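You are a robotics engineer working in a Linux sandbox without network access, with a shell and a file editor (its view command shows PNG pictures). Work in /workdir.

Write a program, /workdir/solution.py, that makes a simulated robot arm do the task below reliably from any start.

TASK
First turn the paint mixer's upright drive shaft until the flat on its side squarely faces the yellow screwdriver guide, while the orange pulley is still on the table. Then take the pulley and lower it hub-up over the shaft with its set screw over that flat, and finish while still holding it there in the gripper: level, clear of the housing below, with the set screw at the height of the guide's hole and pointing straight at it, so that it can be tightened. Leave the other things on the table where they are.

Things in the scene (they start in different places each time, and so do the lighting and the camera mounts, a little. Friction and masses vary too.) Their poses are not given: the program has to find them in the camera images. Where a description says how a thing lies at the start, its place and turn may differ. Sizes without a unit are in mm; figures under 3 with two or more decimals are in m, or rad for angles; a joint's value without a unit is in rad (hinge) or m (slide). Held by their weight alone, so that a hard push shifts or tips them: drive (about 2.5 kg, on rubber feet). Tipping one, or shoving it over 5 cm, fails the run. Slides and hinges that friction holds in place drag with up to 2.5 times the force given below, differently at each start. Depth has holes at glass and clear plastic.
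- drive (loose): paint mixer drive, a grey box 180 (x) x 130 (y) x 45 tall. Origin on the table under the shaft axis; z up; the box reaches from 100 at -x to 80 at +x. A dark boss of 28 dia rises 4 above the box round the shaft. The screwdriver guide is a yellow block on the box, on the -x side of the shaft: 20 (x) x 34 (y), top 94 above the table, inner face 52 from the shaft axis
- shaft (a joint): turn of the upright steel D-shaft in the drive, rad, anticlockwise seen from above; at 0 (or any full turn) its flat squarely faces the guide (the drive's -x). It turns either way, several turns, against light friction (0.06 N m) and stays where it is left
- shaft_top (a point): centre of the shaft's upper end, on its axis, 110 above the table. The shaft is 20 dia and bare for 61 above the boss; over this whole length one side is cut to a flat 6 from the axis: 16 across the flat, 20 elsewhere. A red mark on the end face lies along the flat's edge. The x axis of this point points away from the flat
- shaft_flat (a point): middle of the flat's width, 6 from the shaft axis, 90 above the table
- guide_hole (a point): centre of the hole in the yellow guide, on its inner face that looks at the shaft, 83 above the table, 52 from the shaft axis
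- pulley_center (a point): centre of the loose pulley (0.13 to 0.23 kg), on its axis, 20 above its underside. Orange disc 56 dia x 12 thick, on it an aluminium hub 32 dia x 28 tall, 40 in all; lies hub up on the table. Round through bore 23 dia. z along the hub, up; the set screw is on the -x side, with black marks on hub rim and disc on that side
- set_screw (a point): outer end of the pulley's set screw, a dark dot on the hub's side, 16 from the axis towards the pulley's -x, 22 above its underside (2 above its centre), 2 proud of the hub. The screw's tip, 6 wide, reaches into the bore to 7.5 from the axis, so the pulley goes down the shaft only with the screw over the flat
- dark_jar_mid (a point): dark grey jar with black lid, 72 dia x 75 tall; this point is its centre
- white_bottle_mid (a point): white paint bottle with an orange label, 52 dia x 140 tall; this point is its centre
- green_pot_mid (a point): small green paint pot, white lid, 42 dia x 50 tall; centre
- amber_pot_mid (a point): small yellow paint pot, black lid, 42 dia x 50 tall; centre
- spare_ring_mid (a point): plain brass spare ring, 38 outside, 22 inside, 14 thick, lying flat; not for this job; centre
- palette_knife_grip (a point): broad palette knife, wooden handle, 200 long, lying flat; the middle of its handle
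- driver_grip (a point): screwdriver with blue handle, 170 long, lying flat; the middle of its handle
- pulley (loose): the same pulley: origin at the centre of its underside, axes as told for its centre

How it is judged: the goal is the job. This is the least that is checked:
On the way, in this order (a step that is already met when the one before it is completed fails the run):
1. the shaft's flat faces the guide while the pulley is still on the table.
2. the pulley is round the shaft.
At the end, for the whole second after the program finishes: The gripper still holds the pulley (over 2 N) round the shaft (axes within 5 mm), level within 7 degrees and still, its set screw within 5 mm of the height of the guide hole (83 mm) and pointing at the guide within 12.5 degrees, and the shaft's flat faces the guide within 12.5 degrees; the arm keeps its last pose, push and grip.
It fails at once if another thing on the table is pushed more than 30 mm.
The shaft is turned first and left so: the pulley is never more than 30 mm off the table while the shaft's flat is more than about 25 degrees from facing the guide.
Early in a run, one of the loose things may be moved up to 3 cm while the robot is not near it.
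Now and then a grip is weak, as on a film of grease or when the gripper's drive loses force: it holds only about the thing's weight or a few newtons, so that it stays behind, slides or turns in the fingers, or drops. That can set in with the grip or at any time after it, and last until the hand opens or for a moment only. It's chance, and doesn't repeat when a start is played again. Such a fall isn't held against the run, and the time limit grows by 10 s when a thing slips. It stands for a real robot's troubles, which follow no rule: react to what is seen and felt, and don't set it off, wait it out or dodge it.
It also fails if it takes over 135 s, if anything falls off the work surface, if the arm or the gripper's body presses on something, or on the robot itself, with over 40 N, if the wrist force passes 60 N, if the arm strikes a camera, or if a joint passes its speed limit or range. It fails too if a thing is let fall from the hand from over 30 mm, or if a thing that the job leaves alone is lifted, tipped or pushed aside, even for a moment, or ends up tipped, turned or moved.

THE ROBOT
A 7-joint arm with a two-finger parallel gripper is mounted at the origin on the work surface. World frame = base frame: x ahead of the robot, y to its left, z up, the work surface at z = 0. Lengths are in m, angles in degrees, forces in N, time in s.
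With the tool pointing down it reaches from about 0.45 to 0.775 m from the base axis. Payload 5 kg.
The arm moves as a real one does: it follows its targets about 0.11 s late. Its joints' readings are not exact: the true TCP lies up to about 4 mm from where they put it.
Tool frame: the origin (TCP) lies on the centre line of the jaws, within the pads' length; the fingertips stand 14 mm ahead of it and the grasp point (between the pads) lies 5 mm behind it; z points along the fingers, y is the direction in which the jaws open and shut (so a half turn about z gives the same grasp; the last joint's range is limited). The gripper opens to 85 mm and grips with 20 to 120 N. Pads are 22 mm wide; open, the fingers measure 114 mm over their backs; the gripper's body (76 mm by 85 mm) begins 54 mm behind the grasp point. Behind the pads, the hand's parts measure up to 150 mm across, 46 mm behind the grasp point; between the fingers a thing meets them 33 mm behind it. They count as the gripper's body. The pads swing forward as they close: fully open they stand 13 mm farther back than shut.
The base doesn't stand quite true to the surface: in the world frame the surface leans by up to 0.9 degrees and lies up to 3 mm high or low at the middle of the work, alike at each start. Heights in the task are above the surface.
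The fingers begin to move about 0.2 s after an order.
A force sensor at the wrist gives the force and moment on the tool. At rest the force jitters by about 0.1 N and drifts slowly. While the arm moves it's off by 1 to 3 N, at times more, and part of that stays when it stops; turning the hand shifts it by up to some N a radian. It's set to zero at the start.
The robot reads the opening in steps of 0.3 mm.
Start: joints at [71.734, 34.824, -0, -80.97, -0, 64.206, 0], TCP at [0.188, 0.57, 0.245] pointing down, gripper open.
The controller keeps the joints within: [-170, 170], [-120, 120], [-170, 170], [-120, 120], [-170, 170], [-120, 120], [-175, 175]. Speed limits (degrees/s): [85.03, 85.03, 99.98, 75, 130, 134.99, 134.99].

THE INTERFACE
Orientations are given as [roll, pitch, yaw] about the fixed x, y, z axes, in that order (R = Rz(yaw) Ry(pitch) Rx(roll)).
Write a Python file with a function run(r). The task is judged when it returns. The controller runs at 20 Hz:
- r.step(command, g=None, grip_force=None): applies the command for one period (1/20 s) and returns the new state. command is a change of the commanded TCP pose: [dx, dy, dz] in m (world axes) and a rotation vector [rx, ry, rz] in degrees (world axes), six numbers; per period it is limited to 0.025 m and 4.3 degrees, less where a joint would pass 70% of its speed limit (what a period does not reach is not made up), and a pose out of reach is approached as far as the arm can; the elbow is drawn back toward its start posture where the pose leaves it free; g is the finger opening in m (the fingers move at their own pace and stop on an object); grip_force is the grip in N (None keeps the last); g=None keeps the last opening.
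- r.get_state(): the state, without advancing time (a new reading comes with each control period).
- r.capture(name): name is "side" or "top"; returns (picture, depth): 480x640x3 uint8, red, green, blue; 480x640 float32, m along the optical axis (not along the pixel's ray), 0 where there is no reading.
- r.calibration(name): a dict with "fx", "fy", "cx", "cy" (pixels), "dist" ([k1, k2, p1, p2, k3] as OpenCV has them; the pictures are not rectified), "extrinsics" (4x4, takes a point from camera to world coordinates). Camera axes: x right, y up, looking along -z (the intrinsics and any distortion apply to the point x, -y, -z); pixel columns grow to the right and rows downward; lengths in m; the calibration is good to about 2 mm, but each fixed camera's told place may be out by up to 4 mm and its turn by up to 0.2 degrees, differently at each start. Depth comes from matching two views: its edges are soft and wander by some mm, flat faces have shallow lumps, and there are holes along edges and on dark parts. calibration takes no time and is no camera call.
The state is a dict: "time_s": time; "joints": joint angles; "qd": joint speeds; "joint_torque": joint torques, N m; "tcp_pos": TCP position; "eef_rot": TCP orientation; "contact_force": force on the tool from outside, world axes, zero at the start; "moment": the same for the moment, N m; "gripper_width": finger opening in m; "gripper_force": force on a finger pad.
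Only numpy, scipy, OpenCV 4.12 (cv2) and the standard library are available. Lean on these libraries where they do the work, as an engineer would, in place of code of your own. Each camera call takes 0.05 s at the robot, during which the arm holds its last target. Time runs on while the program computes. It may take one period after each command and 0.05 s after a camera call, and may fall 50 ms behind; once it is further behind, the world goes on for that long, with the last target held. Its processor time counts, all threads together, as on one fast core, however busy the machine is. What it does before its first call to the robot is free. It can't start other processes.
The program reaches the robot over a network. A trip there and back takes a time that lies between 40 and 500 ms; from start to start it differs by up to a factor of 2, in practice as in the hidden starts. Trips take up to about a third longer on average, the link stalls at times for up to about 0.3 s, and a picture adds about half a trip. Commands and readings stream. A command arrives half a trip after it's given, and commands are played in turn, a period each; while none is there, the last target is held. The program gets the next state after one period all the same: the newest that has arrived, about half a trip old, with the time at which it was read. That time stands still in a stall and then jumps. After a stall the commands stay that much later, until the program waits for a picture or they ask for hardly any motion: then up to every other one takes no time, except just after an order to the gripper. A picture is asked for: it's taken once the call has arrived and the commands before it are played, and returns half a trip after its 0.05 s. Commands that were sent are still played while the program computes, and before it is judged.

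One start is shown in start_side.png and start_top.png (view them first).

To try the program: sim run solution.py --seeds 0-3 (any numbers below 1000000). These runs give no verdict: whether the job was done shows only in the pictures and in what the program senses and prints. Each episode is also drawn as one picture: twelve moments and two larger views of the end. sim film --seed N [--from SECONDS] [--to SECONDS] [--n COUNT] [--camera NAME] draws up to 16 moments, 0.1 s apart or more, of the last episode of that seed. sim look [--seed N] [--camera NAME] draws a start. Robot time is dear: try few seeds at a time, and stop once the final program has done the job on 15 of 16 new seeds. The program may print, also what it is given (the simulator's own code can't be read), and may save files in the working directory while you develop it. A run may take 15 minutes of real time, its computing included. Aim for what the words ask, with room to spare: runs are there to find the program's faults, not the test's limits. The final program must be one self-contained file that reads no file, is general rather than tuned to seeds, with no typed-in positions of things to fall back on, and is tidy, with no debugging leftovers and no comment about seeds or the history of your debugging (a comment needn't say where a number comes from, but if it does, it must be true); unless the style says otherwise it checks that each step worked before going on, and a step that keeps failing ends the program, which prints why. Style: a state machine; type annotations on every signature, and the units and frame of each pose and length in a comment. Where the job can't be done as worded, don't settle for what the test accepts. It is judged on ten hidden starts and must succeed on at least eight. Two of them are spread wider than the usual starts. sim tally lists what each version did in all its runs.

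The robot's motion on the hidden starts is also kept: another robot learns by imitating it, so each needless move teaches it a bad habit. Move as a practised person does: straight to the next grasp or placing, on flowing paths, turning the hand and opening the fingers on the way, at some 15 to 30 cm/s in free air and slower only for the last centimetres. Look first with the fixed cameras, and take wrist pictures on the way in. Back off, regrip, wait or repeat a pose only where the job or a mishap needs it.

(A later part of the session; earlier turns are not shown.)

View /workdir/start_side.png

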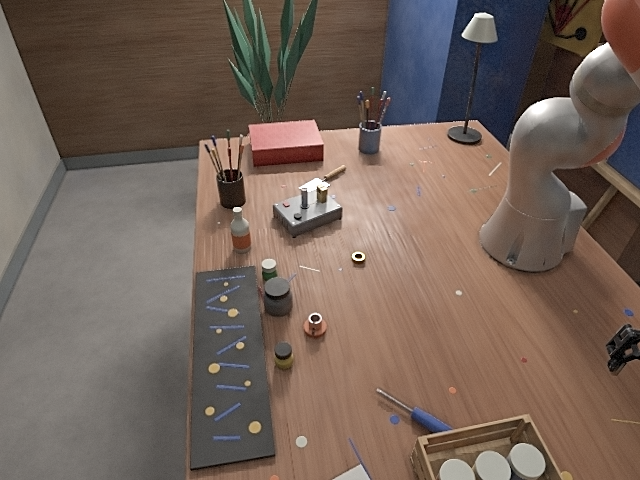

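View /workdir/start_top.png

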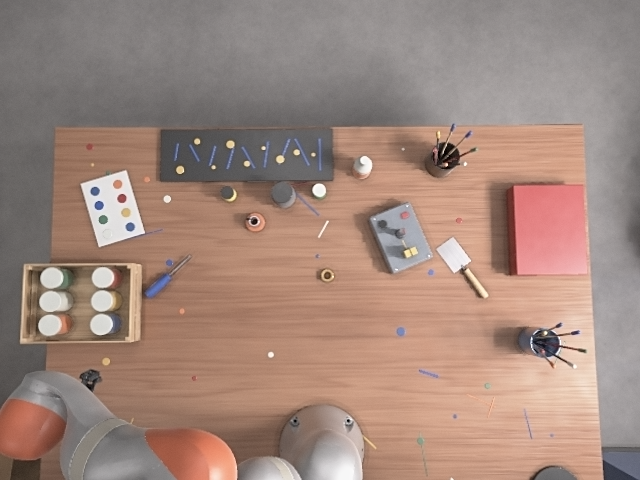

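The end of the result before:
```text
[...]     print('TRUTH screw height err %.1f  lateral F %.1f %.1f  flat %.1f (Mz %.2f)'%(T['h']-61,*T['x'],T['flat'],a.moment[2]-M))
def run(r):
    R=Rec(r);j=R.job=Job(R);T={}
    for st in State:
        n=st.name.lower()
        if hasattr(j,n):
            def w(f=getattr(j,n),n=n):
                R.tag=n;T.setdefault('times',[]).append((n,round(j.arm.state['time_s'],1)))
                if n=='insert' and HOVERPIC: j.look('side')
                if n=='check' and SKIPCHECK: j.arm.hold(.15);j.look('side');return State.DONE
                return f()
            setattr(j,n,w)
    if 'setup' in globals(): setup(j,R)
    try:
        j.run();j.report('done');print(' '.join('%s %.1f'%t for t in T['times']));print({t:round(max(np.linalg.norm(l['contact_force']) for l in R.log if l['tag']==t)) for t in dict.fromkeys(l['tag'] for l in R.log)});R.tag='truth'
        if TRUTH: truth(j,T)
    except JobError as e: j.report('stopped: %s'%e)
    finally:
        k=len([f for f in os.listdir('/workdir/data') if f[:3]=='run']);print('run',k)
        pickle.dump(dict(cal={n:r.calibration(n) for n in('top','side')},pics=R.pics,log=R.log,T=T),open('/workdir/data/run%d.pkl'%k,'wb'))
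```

```bash
cd /workdir && sed -n 326,620p solution.py
```

```bash
cd /workdir && sed -n 620,892p solution.py
```

```text

def lid_votes(view: View) -> tuple[Array, Array]:
    """World xy of the low points in a view, with +1 for each at the lid's height and -1 below it."""
    low = view.workspace & (view.heights < 0.06)
    return view.points[low][:, :2], np.where(view.heights[low] > 0.03, 1.0, -1.0)


def find_drive(view: View) -> Pose | None:
    """Finds the yellow guide, then the way the lid lies round it; None if it is not in sight."""
    luma, cr, cb = cv2.split(view.ycc)
    yellow = (cb < -0.08 * luma) & (cr > 0) & (cr < -0.9 * cb)
    yellow &= view.workspace & (view.heights > 0.058) & (view.heights < 0.105)
    _, labels, stats, _ = cv2.connectedComponentsWithStats(yellow.astype(np.uint8))
    xy, weights = lid_votes(view)
    yaws = np.arange(-180.0, 180.0, 3.0)
    best, best_votes = None, MIN_LID_PIXELS
    for label in np.flatnonzero(stats[1:, cv2.CC_STAT_AREA] >= 8) + 1:
        guide = view.points[labels == label][:, :2].mean(axis=0)
        near = np.linalg.norm(xy - guide, axis=1) < 0.17
        x, y = (xy[near] - guide) @ unit(yaws).T, (xy[near] - guide) @ unit(yaws + 90.0).T
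        votes = weights[near] @ ((np.abs(x - 0.052) < 0.09) & (np.abs(y) < 0.065))
        if votes.max() > best_votes:
            yaw = yaws[votes.argmax()]
            best, best_votes = Pose(guide + 0.062 * unit(yaw), yaw), votes.max()
    return best and fit_drive(view, best)


def follow_drive(view: View, known: Pose, hidden: list[Array] | None = None) -> Pose | None:
    """Finds the drive within 45 mm of an earlier pose, even if partly hidden; None if it is not there."""
    cell, reach, lid = 0.002, 22, (90, 65)  # m; cells searched each way; cells on the lid in x, y
    xy, weights = lid_votes(view)
    edges = [start + cell * np.arange(-reach, size + reach + 1) for start, size in zip((-0.1, -0.065), lid)]
    grid = np.histogram2d(*known.to_local(xy).T, bins=edges, weights=weights)[0]
    votes = cv2.matchTemplate(grid.astype(np.float32), np.ones(lid, np.float32), cv2.TM_CCORR)
    if votes.max() < MIN_LID_PIXELS:
        return None
    along, across = cell * (np.array(np.unravel_index(votes.argmax(), votes.shape)) - reach)
    guess = replace(known, xy=known.xy + along * unit(known.yaw) + across * unit(known.yaw + 90.0))
    return fit_drive(view, guess, hidden)


def drive_in_full_view(view: View, drive: Pose) -> bool:
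    """Whether nothing stands between the camera and the drive's fittings."""
    grid = np.dstack([*np.meshgrid(np.linspace(-0.08, 0.06, 15), np.linspace(-0.05, 0.05, 11)),
                      np.full((11, 15), LID_TOP)])
    return bool(view.sample(np.nan_to_num(view.heights), grid, drive).max() < 0.16)


def flat_direction(*sightings: tuple[View, Pose]) -> float:
    """The direction the shaft's flat faces, from the red mark in views of the drive."""
    directions = np.arange(0.0, 360.0, 4.0)
    evidence = np.zeros(len(directions))
    for view, drive in sightings:
        parts = view.table.place(HOUSING + fittings(drive.to_local(view.camera.origin[:2])), drive)
        patch = Patch(view, parts[-1:], 4)
        marks = [view.table.place(RED_MARK, Pose(drive.xy, d))[0] for d in directions]
        drawn = np.dstack([patch.cover(view.camera.project(mark)) for mark in marks])
        redness = patch.colours @ [0.0, 1.0, 0.6]  # plays down the table's brown
        values = np.c_[redness, cv2.GaussianBlur(drawn, (0, 0), CHROMA_BLUR)[patch.mask]]
        left = patch.unexplained(patch.layers(parts), CHROMA_BLUR, values)
        seen, drawn = left[:, 0], left[:, 1:]
        explained = np.maximum(seen @ drawn / np.linalg.norm(drawn, axis=0), 0.0) ** 2
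        evidence += explained / ((seen @ seen - explained.max()) / len(seen) + 0.1)
    return float(directions[evidence.argmax()])


def rings(radii: tuple[float, ...], z: float) -> Array:
    """Points (radii x 180 x 3, m) every 2 degrees on circles about a thing's axis, given in mm."""
    return np.stack([prism(r * unit(np.arange(0.0, 360.0, 2.0)), z) for r in radii])


def screw_direction(view: View, pulley: Pose) -> tuple[float, float]:
    """The direction of the pulley's black marks, and their contrast (log of grey levels)."""
    log_luma = np.log(view.ycc[..., 0] + 10.0)

    def notch(points: Array, reach: int) -> Array:
        values = view.sample(log_luma, points, pulley)
        sides = np.minimum(np.roll(values, reach, axis=1), np.roll(values, -reach, axis=1))
        return np.maximum(sides - values, 0.0)

    disc = rings((19, 21, 23, 25), 12)
    eye = view.camera.origin - view.table.point(pulley.xy, pulley.height)
    beside_hub = np.linalg.norm(disc[..., :2] + 0.028 * eye[:2] / eye[2], axis=2) > 0.018
    score = (notch(disc, 8) * beside_hub).mean(axis=0) + notch(rings((13, 14.5), 40), 12).mean(axis=0)
    return 2.0 * float(score.argmax()), float(score.max())


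def find_pulley(view: View, drive: Pose) -> Pose | None:
    """The pulley, if the top camera sees it hub up on the table or on the drive."""
    mm_per_pixel = 1000.0 * (view.camera.origin[2] - HUB_TOP) / view.camera.matrix[0, 0]
    radius = np.hypot(*np.mgrid[-16:17, -16:17]) * mm_per_pixel

    def ring_mean(image: Array, inner: float, outer: float) -> Array:
        kernel = ((radius >= inner) & (radius < outer)).astype(np.float32)
        return cv2.filter2D(image.astype(np.float32), -1, kernel / kernel.sum())

    log_luma = np.log(view.ycc[..., 0] + 10.0)
    rim_contrast = ring_mean(log_luma, 12.5, 15.5) - ring_mean(log_luma, 0, 9)
    peaks = (rim_contrast == cv2.dilate(rim_contrast, np.ones((9, 9)))) & (rim_contrast > 0.7)
    for row, column in sorted(np.argwhere(peaks).tolist(), key=lambda p: -rim_contrast[*p])[:30]:
        around = np.s_[max(row - 6, 0):row + 7, max(column - 6, 0):column + 7]
        if view.workspace[around].mean() < 0.5:
            continue
        hub_height = float(np.nanpercentile(view.heights[around], 80))
        ray = view.camera.rays[row, column]
        xy = (view.camera.origin + ray * (hub_height - view.camera.origin[2]) / ray[2])[:2]
        on_drive = (np.abs(drive.to_local(xy) + [0.01, 0.0]) < [0.09, 0.065]).all()
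        height = 0.0 if not on_drive else LID_TOP if hub_height < SHAFT_TOP else SHAFT_TOP
        if not 0.014 < hub_height - height < 0.048:
            continue
        z = view.table.point(xy, height + HUB_TOP)[2]
        pose = Pose((view.camera.origin + ray * (z - view.camera.origin[2]) / ray[2])[:2], 0.0, height)
        pose = fit_pose(view, DISC + HUB, DISC + HUB, 1, pose, turns=False)
        screw, contrast = screw_direction(view, pose)
        if contrast > 0.4 and disc_is_orange(view, pose):
            return replace(pose, yaw=screw - 180.0)
    return None


def disc_is_orange(view: View, pulley: Pose) -> bool:
    """Whether the top camera sees orange where the disc would be."""
    luma, cr, cb = np.median(view.sample(view.ycc, rings((21, 23), 12), pulley), axis=(0, 1))
    return bool(cr > 0.1 * luma and cr > -cb)


def height_on_shaft(view: View, drive: Pose, gripper: Pose) -> float:
    """Height of the underside of the pulley round the shaft, from the side camera."""
    fingers = view.table.place(hand(HUB_DIAMETER), gripper)
    swept = view.table.place([prism(circle(28), 44, 88)], drive)
    drive = fit_drive(view, drive, hidden=fingers + swept)
    behind = view.table.place(HOUSING + fittings(drive.to_local(view.camera.origin[:2]))[:-1], drive)
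    patch = Patch(view, swept, 2, hidden=fingers)

    def drawing(parts: list[Array], height: float) -> list[Array]:
        return behind + view.table.place(parts, Pose(drive.xy, 0.0, height))

    def colour_cost(height: float) -> float:
        layers = patch.layers(drawing([DISC[0], HUB[0]], height))
        return float((patch.unexplained(layers, CHROMA_BLUR, patch.colours[:, 1]) ** 2).mean())

    def full_cost(height: float) -> float:
        return float(np.hypot(1.0, patch.misfit(drawing(DISC + HUB[:1], height))).mean())

    # Colour alone comes first, as brightness can mistake the disc's shadow for its side.
    rough = min(np.arange(0.045, 0.078, 0.001), key=colour_cost)
    return float(min(rough + np.arange(-0.005, 0.0035, 0.0005), key=full_cost)) - HEIGHT_BIAS


# ------------------------------------------------------------------------------ motion

@dataclass(frozen=True)
class Leg:
    """One stretch of a path."""
    pos: Array  # m, world: where the TCP ends
    yaw: float  # degrees, not wrapped
    speed: float = TRAVEL_SPEED  # m/s
    overlap: float = 0.0  # s by which it starts before the previous leg ends


def elbow_angles(points: Array) -> Array:
    """The elbow's bend for world TCP positions, by the law of cosines."""
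    upper_arm, forearm, wrist_over_shoulder = 0.42, 0.40, -0.074  # m; the last at TCP z = 0
    span = (points[:, :2] ** 2).sum(axis=1) + (points[:, 2] + wrist_over_shoulder) ** 2
    cosine = (span - upper_arm ** 2 - forearm ** 2) / (2 * upper_arm * forearm)
    return np.degrees(np.arccos(np.clip(cosine, -1.0, 0.98)))


def leg_steps(pos: Array, yaw: float, leg: Leg) -> Array:
    """Changes (dx, dy, dz, dyaw) per period along a leg: a line, bowed if it nears the base."""
    u = np.linspace(0.0, 1.0, 41)
    line, bow = pos + np.outer(u, leg.pos - pos), 4.0 * u * (1.0 - u)
    radius = np.linalg.norm(line[:, :2], axis=1)
    lack = min(INNER_REACH, radius[0], radius[-1]) - radius
    outward = np.r_[line[20, :2] / radius[20], 0.0] * max((lack[1:-1] / bow[1:-1]).max(), 0.0)
    path, yaws = line + np.outer(bow, outward), yaw + u * (leg.yaw - yaw)
    wrist = yaws - np.degrees(np.arctan2(path[:, 1], path[:, 0]))
    cruise = 40.0 * max(np.linalg.norm(np.diff(path, axis=0), axis=1).mean() / leg.speed,
                        np.abs(np.diff(yaws)).max() / (1.1 * TURN_SPEED),
                        np.abs(np.diff(wrist)).max() / (1.2 * TURN_SPEED),
                        np.abs(np.diff(elbow_angles(path))).max() / ELBOW_SPEED)
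    ramp = np.clip(cruise, 0.3, 0.6)
    rate = np.convolve(np.ones(int(max(cruise, 0.15) / PERIOD) + 1), np.hanning(int(ramp / PERIOD) + 2)[1:-1])
    s = np.r_[0.0, np.cumsum(rate) / rate.sum()]
    poses = np.c_[np.outer(s, leg.pos - pos) + np.outer(4.0 * s * (1.0 - s), outward), s * (leg.yaw - yaw)]
    return np.diff(poses, axis=0)


class Arm:
    """Keeps the commanded pose and the newest readings, which are a network trip behind it."""

    def __init__(self, robot: Any) -> None:
        self.robot = robot
        self.state = robot.get_state()
        self.pos = np.array(self.state["tcp_pos"])  # m, world, as commanded
        self.yaw = float(self.state["eef_rot"][2])  # degrees, as commanded, not wrapped
        self.rotation = Rotation.from_euler("xyz", self.state["eef_rot"], degrees=True)
        self.order: tuple[float | None, float | None] = (None, None)

    @property
    def force(self) -> Array:
        """N on the tool, world axes."""
        return np.array(self.state["contact_force"])

    @property
    def moment(self) -> Array:
        """N m on the tool about the sensor, world axes."""
        return np.array(self.state["moment"])

    @property
    def read_pos(self) -> Array:
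        """The TCP position as read, m, world."""
        return np.array(self.state["tcp_pos"])

    @property
    def read_yaw(self) -> float:
        """The tool's yaw as read, on the same turn as the commanded one."""
        return self.yaw + wrap(self.state["eef_rot"][2] - self.yaw)

    @property
    def grip(self) -> float:
        """N on a pad."""
        return float(self.state["gripper_force"])

    @property
    def width(self) -> float:
        """The size of what lies between the pads, m."""
        return float(self.state["gripper_width"]) + PAD_GIVE * self.grip

    def set_fingers(self, opening: float, force: float | None = None) -> None:
        """Orders an opening in m and a grip in N, to go out with the next step."""
        self.order = (opening, force)

    def step(self, pos: Array | None = None, yaw: float | None = None) -> None:
        """Commands a pose close to the last one, or holds it, for one period."""
        if self.state["time_s"] > TIME_LIMIT:
            raise JobError("out of time")
        pos, yaw = self.pos if pos is None else pos, self.yaw if yaw is None else yaw
        rotation = Rotation.from_euler("xyz", [180.0, 0.0, yaw], degrees=True)
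        turn = (rotation * self.rotation.inv()).as_rotvec(degrees=True)
        self.state = self.robot.step(np.r_[pos - self.pos, turn], *self.order)
        self.pos, self.yaw, self.rotation, self.order = pos, yaw, rotation, (None, None)

    def hold(self, seconds: float, until: Callable[[], bool] = lambda: False) -> bool:
        """Stands still for a time or until a condition is met; tells whether it was."""
        for _ in range(round(seconds / PERIOD)):
            if until():
                return True
            self.step()
        return until()

    def move(self, *legs: Leg, stop: Callable[[], bool] = lambda: False) -> bool:
        """Runs blended legs; brakes and returns False if the stop condition is met."""
        steps, pos, yaw = np.zeros((0, 4)), self.pos, self.yaw
        for leg in legs:
            new = leg_steps(pos, yaw, leg)
            shared = min(round(leg.overlap / PERIOD), len(steps), len(new))
            steps[len(steps) - shared:] += new[:shared]
            steps, pos, yaw = np.vstack([steps, new[shared:]]), leg.pos, leg.yaw
        for change in steps:
            if stop():
                for share in (0.8, 0.6, 0.4, 0.2):
                    self.step(self.pos + share * change[:3], self.yaw + share * change[3])
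                return False
            self.step(self.pos + change[:3], self.yaw + change[3])
        return True

    def capture(self, name: str) -> tuple[Array, Array]:
        """A picture and its depth, taken once the commands so far are played."""
        result = self.robot.capture(name)
        self.state = self.robot.get_state()
        return result

    def confirm_pose(self) -> None:
        """Waits for the readings to reach the commanded pose, or adopts them if motion was lost."""
        if not self.hold(2.5, lambda: np.linalg.norm(self.read_pos - self.pos) < 0.001
                         and abs(self.read_yaw - self.yaw) < 0.5):
            self.pos, self.yaw = self.read_pos, self.read_yaw
            self.rotation = Rotation.from_euler("xyz", self.state["eef_rot"], degrees=True)


# ------------------------------------------------------------------------------- touch

def flat_slant(width: float, pad_reach: float = 0.011) -> float:
    """The angle between the flat and a pad, from the shaft's width between the pads.

    pad_reach is how far the pad extends from the axis on the side of the flat's raised corner, m.
    """
    slants = np.arange(0.0, 53.0)
    cos, sin = unit(slants).T
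    contact = np.minimum(0.008 * cos - 0.006 * sin, max(pad_reach, 0.003))
    return float(np.interp(width - GAUGE_BIAS, 0.010 + (0.006 + contact * sin) / cos, slants))


class AxisFilter:
    """Kalman filter for the shaft's axis, from where the gripping hand would feel no force."""
```

```text
    """Kalman filter for the shaft's axis, from where the gripping hand would feel no force."""

    def __init__(self, rest: Array, jaw: float) -> None:
        """rest is that place (world xy) and jaw the direction of the pad on the flat."""
        # State, m: axis in the world; TCP from the axis, towards that pad and 90 degrees on.
        self.x = np.r_[rest + 0.0017 * unit(jaw), -0.0017, 0.0]
        self.cov = np.diag([0.005, 0.005, 0.001, 0.004]) ** 2

    @staticmethod
    def model(jaw: float) -> Array:
        """The matrix that takes the state to the TCP's world xy."""
        return np.c_[np.eye(2), unit(jaw), unit(jaw + 90.0)]

    def update(self, rest: Array, jaw: float) -> None:
        """Takes in one reading."""
        h = self.model(jaw)
        self.cov = self.cov + np.eye(4) * 3e-5 ** 2
        gain = self.cov @ h.T @ np.linalg.inv(h @ self.cov @ h.T + np.eye(2) * 1.5e-4 ** 2)
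        self.x = self.x + gain @ (rest - h @ self.x)
        self.cov = self.cov - gain @ h @ self.cov


# ----------------------------------------------------------------------------- the job

class State(Enum):
    """The steps in their usual order; those between CHECK and DONE follow only a mishap."""
    SURVEY = auto()
    REACH_SHAFT = auto()
    GRIP_SHAFT = auto()
    TURN_SHAFT = auto()
    RECHECK_PULLEY = auto()
    GRASP_PULLEY = auto()
    CARRY = auto()
    INSERT = auto()
    CHECK = auto()
    REGRIP_ON_SHAFT = auto()
    SEARCH_PULLEY = auto()
    RETURN_TO_SHAFT = auto()
    DONE = auto()


class Job:
    """The state machine. Each state's method does its step and returns the next state."""

    table: Table  # from both cameras
    drive_top: Pose  # the drive as the top camera sees it
    drive_side: Pose  # the drive as the side camera sees it
    pulley: Pose  # as the top camera sees it
    clutter: Array  # m: world x, y and height of points on standing things, from the top camera
    axis: Array  # m, world xy as the arm reads it: the shaft's axis
    flat: float  # direction the flat is believed to face
    jaw: float  # direction of the pad on the flat's side when the shaft was gripped
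    slant_sign: float  # +1 if the flat then faced anticlockwise of that pad, else -1
    gauged_width: float  # m, of the shaft in that grip
    free_force: Array  # N, world: the sensor's reading just before the present contact
    free_moment: Array  # N m, world: the same for the moment
    grasp_twist: float  # degrees: tool yaw minus pulley yaw
    grasp_offset: float  # m from the TCP to the pulley's axis, along the tool's x
    grasp_height: float  # m from the pulley's underside up to the TCP
    slid: bool  # whether the grip has wavered, so that the pulley may hang lower than that

    def __init__(self, robot: Any) -> None:
        self.arm = Arm(robot)
        self.cameras = {name: Camera(robot.calibration(name)) for name in ("top", "side")}
        self.tables: dict[str, Table] = {}
        self.blind_turns = [50.0, -100.0, 150.0]  # degrees, tried in turn if the pads miss the flat

    def run(self) -> None:
        """Steps through the states until the job is done."""
        state, tries = State.SURVEY, Counter()
        while state is not State.DONE:
            tries[state] += 1
            if tries[state] > MAX_TRIES:
                raise JobError(f"{state.name} was tried {MAX_TRIES} times without getting the job done")
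            state = getattr(self, state.name.lower())()

    # Helpers.

    def report(self, message: str) -> None:
        """Prints a line with the time."""
        print(f"{self.arm.state['time_s']:5.1f} s  {message}")

    def look(self, name: str) -> View:
        """Takes a picture; the first one from a camera also fixes its table plane."""
        view = View(self.cameras[name], *self.arm.capture(name), self.tables.get(name))
        self.tables[name] = view.table
        return view

    def rise(self, height: float) -> Leg:
        """A leg straight up to at least a height."""
        pos = self.table.point(self.arm.pos, max(height, self.table.heights(self.arm.pos)))
        return Leg(pos, self.arm.yaw, 0.2)

    def shaft_turn(self, yaw: float, flat: float) -> float:
        """The turn from a tool yaw that takes a flat to the guide: the short way if the wrist allows."""
        turns = wrap(self.drive_top.yaw + 180.0 - flat) + np.array([-360.0, 0.0, 360.0])
        beyond = np.maximum(np.abs(yaw + turns - bearing(self.axis)) - WRIST_RANGE, 0.0)
        return float(turns[np.argmin(np.abs(turns) + 10.0 * beyond)])

    def shaft_yaw(self) -> float:
        """The tool yaw that lays a pad on the flat with the least turning and room for the turn."""
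        middle, next_yaw = bearing(self.axis), self.nearest_yaw(self.pulley.yaw, self.pulley.xy)

        def cost(yaw: float) -> float:
            end = yaw + self.shaft_turn(yaw, self.flat)
            beyond = max(abs(yaw - middle), abs(end - middle) + 10.0, WRIST_RANGE) - WRIST_RANGE
            in_flight = abs(yaw - self.arm.yaw) + 0.8 * abs(next_yaw - end)
            return in_flight + 10.0 * abs(end - yaw) + 200.0 * beyond

        return float(min(wrap(self.flat) + 90.0 + 180.0 * np.arange(-3, 3), key=cost))

    @staticmethod
    def nearest_yaw(yaw: float, xy: Array) -> float:
        """The turn of a yaw that winds the wrist least when the TCP is over xy."""
        return bearing(xy) + wrap(yaw - bearing(xy))

    def shaft_grip_point(self, height: float) -> Array:
        """Where the TCP is midway between the flat and the round side, world."""
        return self.table.point(self.axis - 0.002 * unit(self.flat), height)

    def rest_point(self) -> Array:
        """Where the TCP, gripping the shaft, would only press down lightly; world."""
        return self.arm.read_pos + (self.arm.force - self.free_force - [0.0, 0.0, 3.0]) / GRIP_STIFFNESS

    def release(self, opening: float) -> None:
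        """Opens the fingers to a width in m and waits until they report it."""
        self.arm.set_fingers(opening)
        self.arm.step()
        if not self.arm.hold(2.5, lambda: self.arm.width > opening - 0.008 and self.arm.grip < 1.0):
            raise JobError("the fingers do not open")

    def close_on_shaft(self) -> list[tuple[float, float]]:
        """Closes by feel, yielding to the pad that touches first so that the drive is not shoved.

        Returns readings of the shaft's width (m) and torque on the hand (N m) at rest, or none.
        """
        arm, opening, calm, squeezing = self.arm, 0.029, [], 0.0
        arm.set_fingers(opening, GAUGING_GRIP)
        self.free_force, self.free_moment = arm.force, arm.moment
        while len(calm) < 4:
            wide, firm = arm.width > 0.034, arm.grip > 0.85 * GAUGING_GRIP
            if squeezing > (4.5 if firm else 1.5):
                return []
            if wide:
                self.free_force, self.free_moment = arm.force, arm.moment
            push = np.linalg.norm((arm.force - self.free_force)[:2])
            calm = [*calm, (arm.width, arm.moment[2] - self.free_moment[2])] if firm and push < 3.0 else []
            touching = not wide and (arm.grip > 1.0 or push > 2.0)
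            arm.step(arm.pos + 0.4 * (self.rest_point() - arm.pos) if touching else None)
            if opening > 0.0:
                opening = opening - CLOSING_SPEED * PERIOD if opening > 0.016 else 0.0
                arm.set_fingers(opening)
            else:
                squeezing += PERIOD
        return calm

    def lost_pulley(self) -> bool:
        """Whether the fingers are no longer on the hub."""
        return abs(self.arm.width - HUB_DIAMETER) > 0.004

    def grip_wavers(self) -> bool:
        """Whether the force on the hub has left its usual range, as it does when the hub slips."""
        return not 0.85 < self.arm.grip / CARRYING_GRIP < 1.15

    def held_point(self, underside: float) -> Array:
        """The world TCP position that holds the pulley on the shaft's axis at a height."""
        along_tool = unit(self.drive_top.yaw + self.grasp_twist)
        return self.table.point(self.axis - self.grasp_offset * along_tool, underside + self.grasp_height)

    def choose_twist(self) -> float:
        """The grasp on the hub that leaves the screw free and clears the neighbours and wrist stops."""
        pulley = self.pulley
        near = self.clutter[np.linalg.norm(self.clutter[:, :2] - pulley.xy, axis=1) < 0.11]
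        above_tcp = near[:, 2] - pulley.height - HUB_GRIP
        hulls = [ConvexHull(part).equations for part in hand(OPEN_FOR_HUB)]

        def cost(twist: float) -> float:
            points = np.c_[Pose(pulley.xy, pulley.yaw + twist).to_local(near[:, :2]), above_tcp]
            gap = min((points @ h[:, :3].T + h[:, 3]).max(axis=1).min(initial=0.012) for h in hulls)
            at_grasp = self.nearest_yaw(pulley.yaw + twist, pulley.xy)
            at_shaft = self.nearest_yaw(self.drive_top.yaw + twist, self.axis)
            winding = max(abs(at_grasp - bearing(pulley.xy)), abs(at_shaft - bearing(self.axis)))
            turning = abs(at_grasp - self.arm.yaw) + abs(at_shaft - at_grasp)
            off_square = abs(wrap(2.0 * twist)) / 2.0
            return 8.0 * off_square + turning - 1e5 * gap + 1e3 * max(winding - WRIST_RANGE, 0.0)

        return min((half + d for half in (0.0, 180.0) for d in range(-35, 36, 5)), key=cost)

    def way_is_open(self) -> bool:
        """Whether nothing but the drive stands near the line from the pulley to the shaft."""
        way = self.drive_top.xy - self.pulley.xy
        along, across = Pose(self.pulley.xy, bearing(way)).to_local(self.clutter[:, :2]).T
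        off_drive = np.linalg.norm(self.clutter[:, :2] - self.drive_top.xy, axis=1) > 0.16
        on_way = (along > 0.0) & (along < np.linalg.norm(way)) & (np.abs(across) < 0.055)
        return not (on_way & off_drive).any()

    def note_clutter(self, view: View) -> None:
        """Keeps the points of the standing things in a top view, other than the pulley."""
        heights = cv2.medianBlur(np.nan_to_num(view.heights).astype(np.float32), 3)
        standing = view.workspace & (heights > 0.02) & (heights < 0.2)
        standing &= np.abs(view.heights - heights) < 0.01
        points = np.c_[view.points[standing][:, :2], heights[standing]]
        self.clutter = points[np.linalg.norm(points[:, :2] - self.pulley.xy, axis=1) > 0.034]

    def hub_gripped(self) -> bool:
        """Waits for the closing fingers; tells whether they hold the hub firmly."""
        arm = self.arm
        arm.hold(2.0, lambda: arm.width < HUB_DIAMETER + 0.001)
        firm = arm.hold(0.3, lambda: not self.grip_wavers()) and not self.lost_pulley()
        if not firm:
            self.report(f"no firm grip on the hub ({1000 * arm.width:.1f} mm, {arm.grip:.0f} N)")
        return firm

    def recheck_drive(self) -> bool:
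        """Updates the drive's place from a top view; tells whether the flat is on the guide's side."""
        top = self.look("top")
        drive = follow_drive(top, self.drive_top)
        if drive is None or not drive_in_full_view(top, drive):
            return True
        shift, self.drive_top = drive.xy - self.drive_top.xy, drive
        if np.linalg.norm(shift) > 0.008:
            self.report(f"the drive has moved by {np.round(1000 * shift, 1)} mm")
            self.axis = self.axis + shift
            self.drive_side = replace(self.drive_side, xy=self.drive_side.xy + shift)
        else:  # a nudge that the fingers felt but the camera had not seen: the grasp is off by as much
            self.grasp_offset = -float(shift @ unit(self.arm.yaw))
        # Touch is the finer gauge, but the width is the same with the flat on either pad.
        flat = flat_direction((top, drive))
        if abs(wrap(flat - self.flat)) < 110.0:
            return True
        self.report("the red mark is on the side away from the guide")
        self.flat += 180.0
        return False

    def lower_past(self, ledge: float) -> Array | None:
        """Lowers the underside past a height at which it can catch, slowly enough to stop in time.

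        Returns None if the way was free, else the world direction (unit xy) of what it met.
        """
        arm, history = self.arm, [np.r_[self.free_force, self.free_moment]]
        for _ in range(round(15.0 / PERIOD)):
            load = arm.force - self.free_force
            history.append(np.r_[arm.force, arm.moment])
            if load[2] > 8.0:
                break
            top = self.held_point(ledge + 0.003 + LONGEST_SLIDE * self.slid)[2]
            if self.lost_pulley() or (arm.read_pos[2] < self.held_point(ledge - 0.0025)[2] and load[2] < 3.0):
                return None
            rubbing = np.linalg.norm(load[:2])
            if load[2] < 3.0:
                self.slid |= self.grip_wavers()
                if rubbing > 1.3 and not self.slid:
                    self.axis = self.axis + 5e-5 * load[:2] / rubbing
            drop = np.clip(0.25 * (min(arm.read_pos[2], top) - DESCENT_LEAD - arm.pos[2]), -0.0025, 0.0)
            arm.step(np.r_[self.held_point(ledge)[:2], arm.pos[2] + drop])
        else:
            raise JobError("the arm does not follow the pulley's descent")
        clear = np.r_[arm.pos[:2], arm.read_pos[2] + 0.0012]
        for _ in range(4):
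            arm.step(arm.pos + 0.5 * (clear - arm.pos))
            history.append(np.r_[arm.force, arm.moment])
        readings = np.array(history)
        loads = readings[:, 2] - self.free_force[2]
        fx, fy, fz, mx, my, _ = readings[loads > 6.0].mean(axis=0) - readings[loads < 1.0][-5:].mean(axis=0)
        lever = SENSOR_TO_TCP + self.grasp_height - (SHAFT_TOP - ledge)
        contact = np.array([-my - lever * fx, mx - lever * fy]) / fz
        self.report(f"the pulley met the shaft {np.round(1000 * contact)} mm from its axis")
        return contact / np.linalg.norm(contact)

    def pulley_on_boss(self, top: View) -> bool:
        """Whether a top view shows the pulley dropped over the shaft."""
        pose = replace(self.drive_top, height=BOSS_TOP)
        heights = top.sample(np.nan_to_num(top.heights), rings((21, 23), 12), pose)
```

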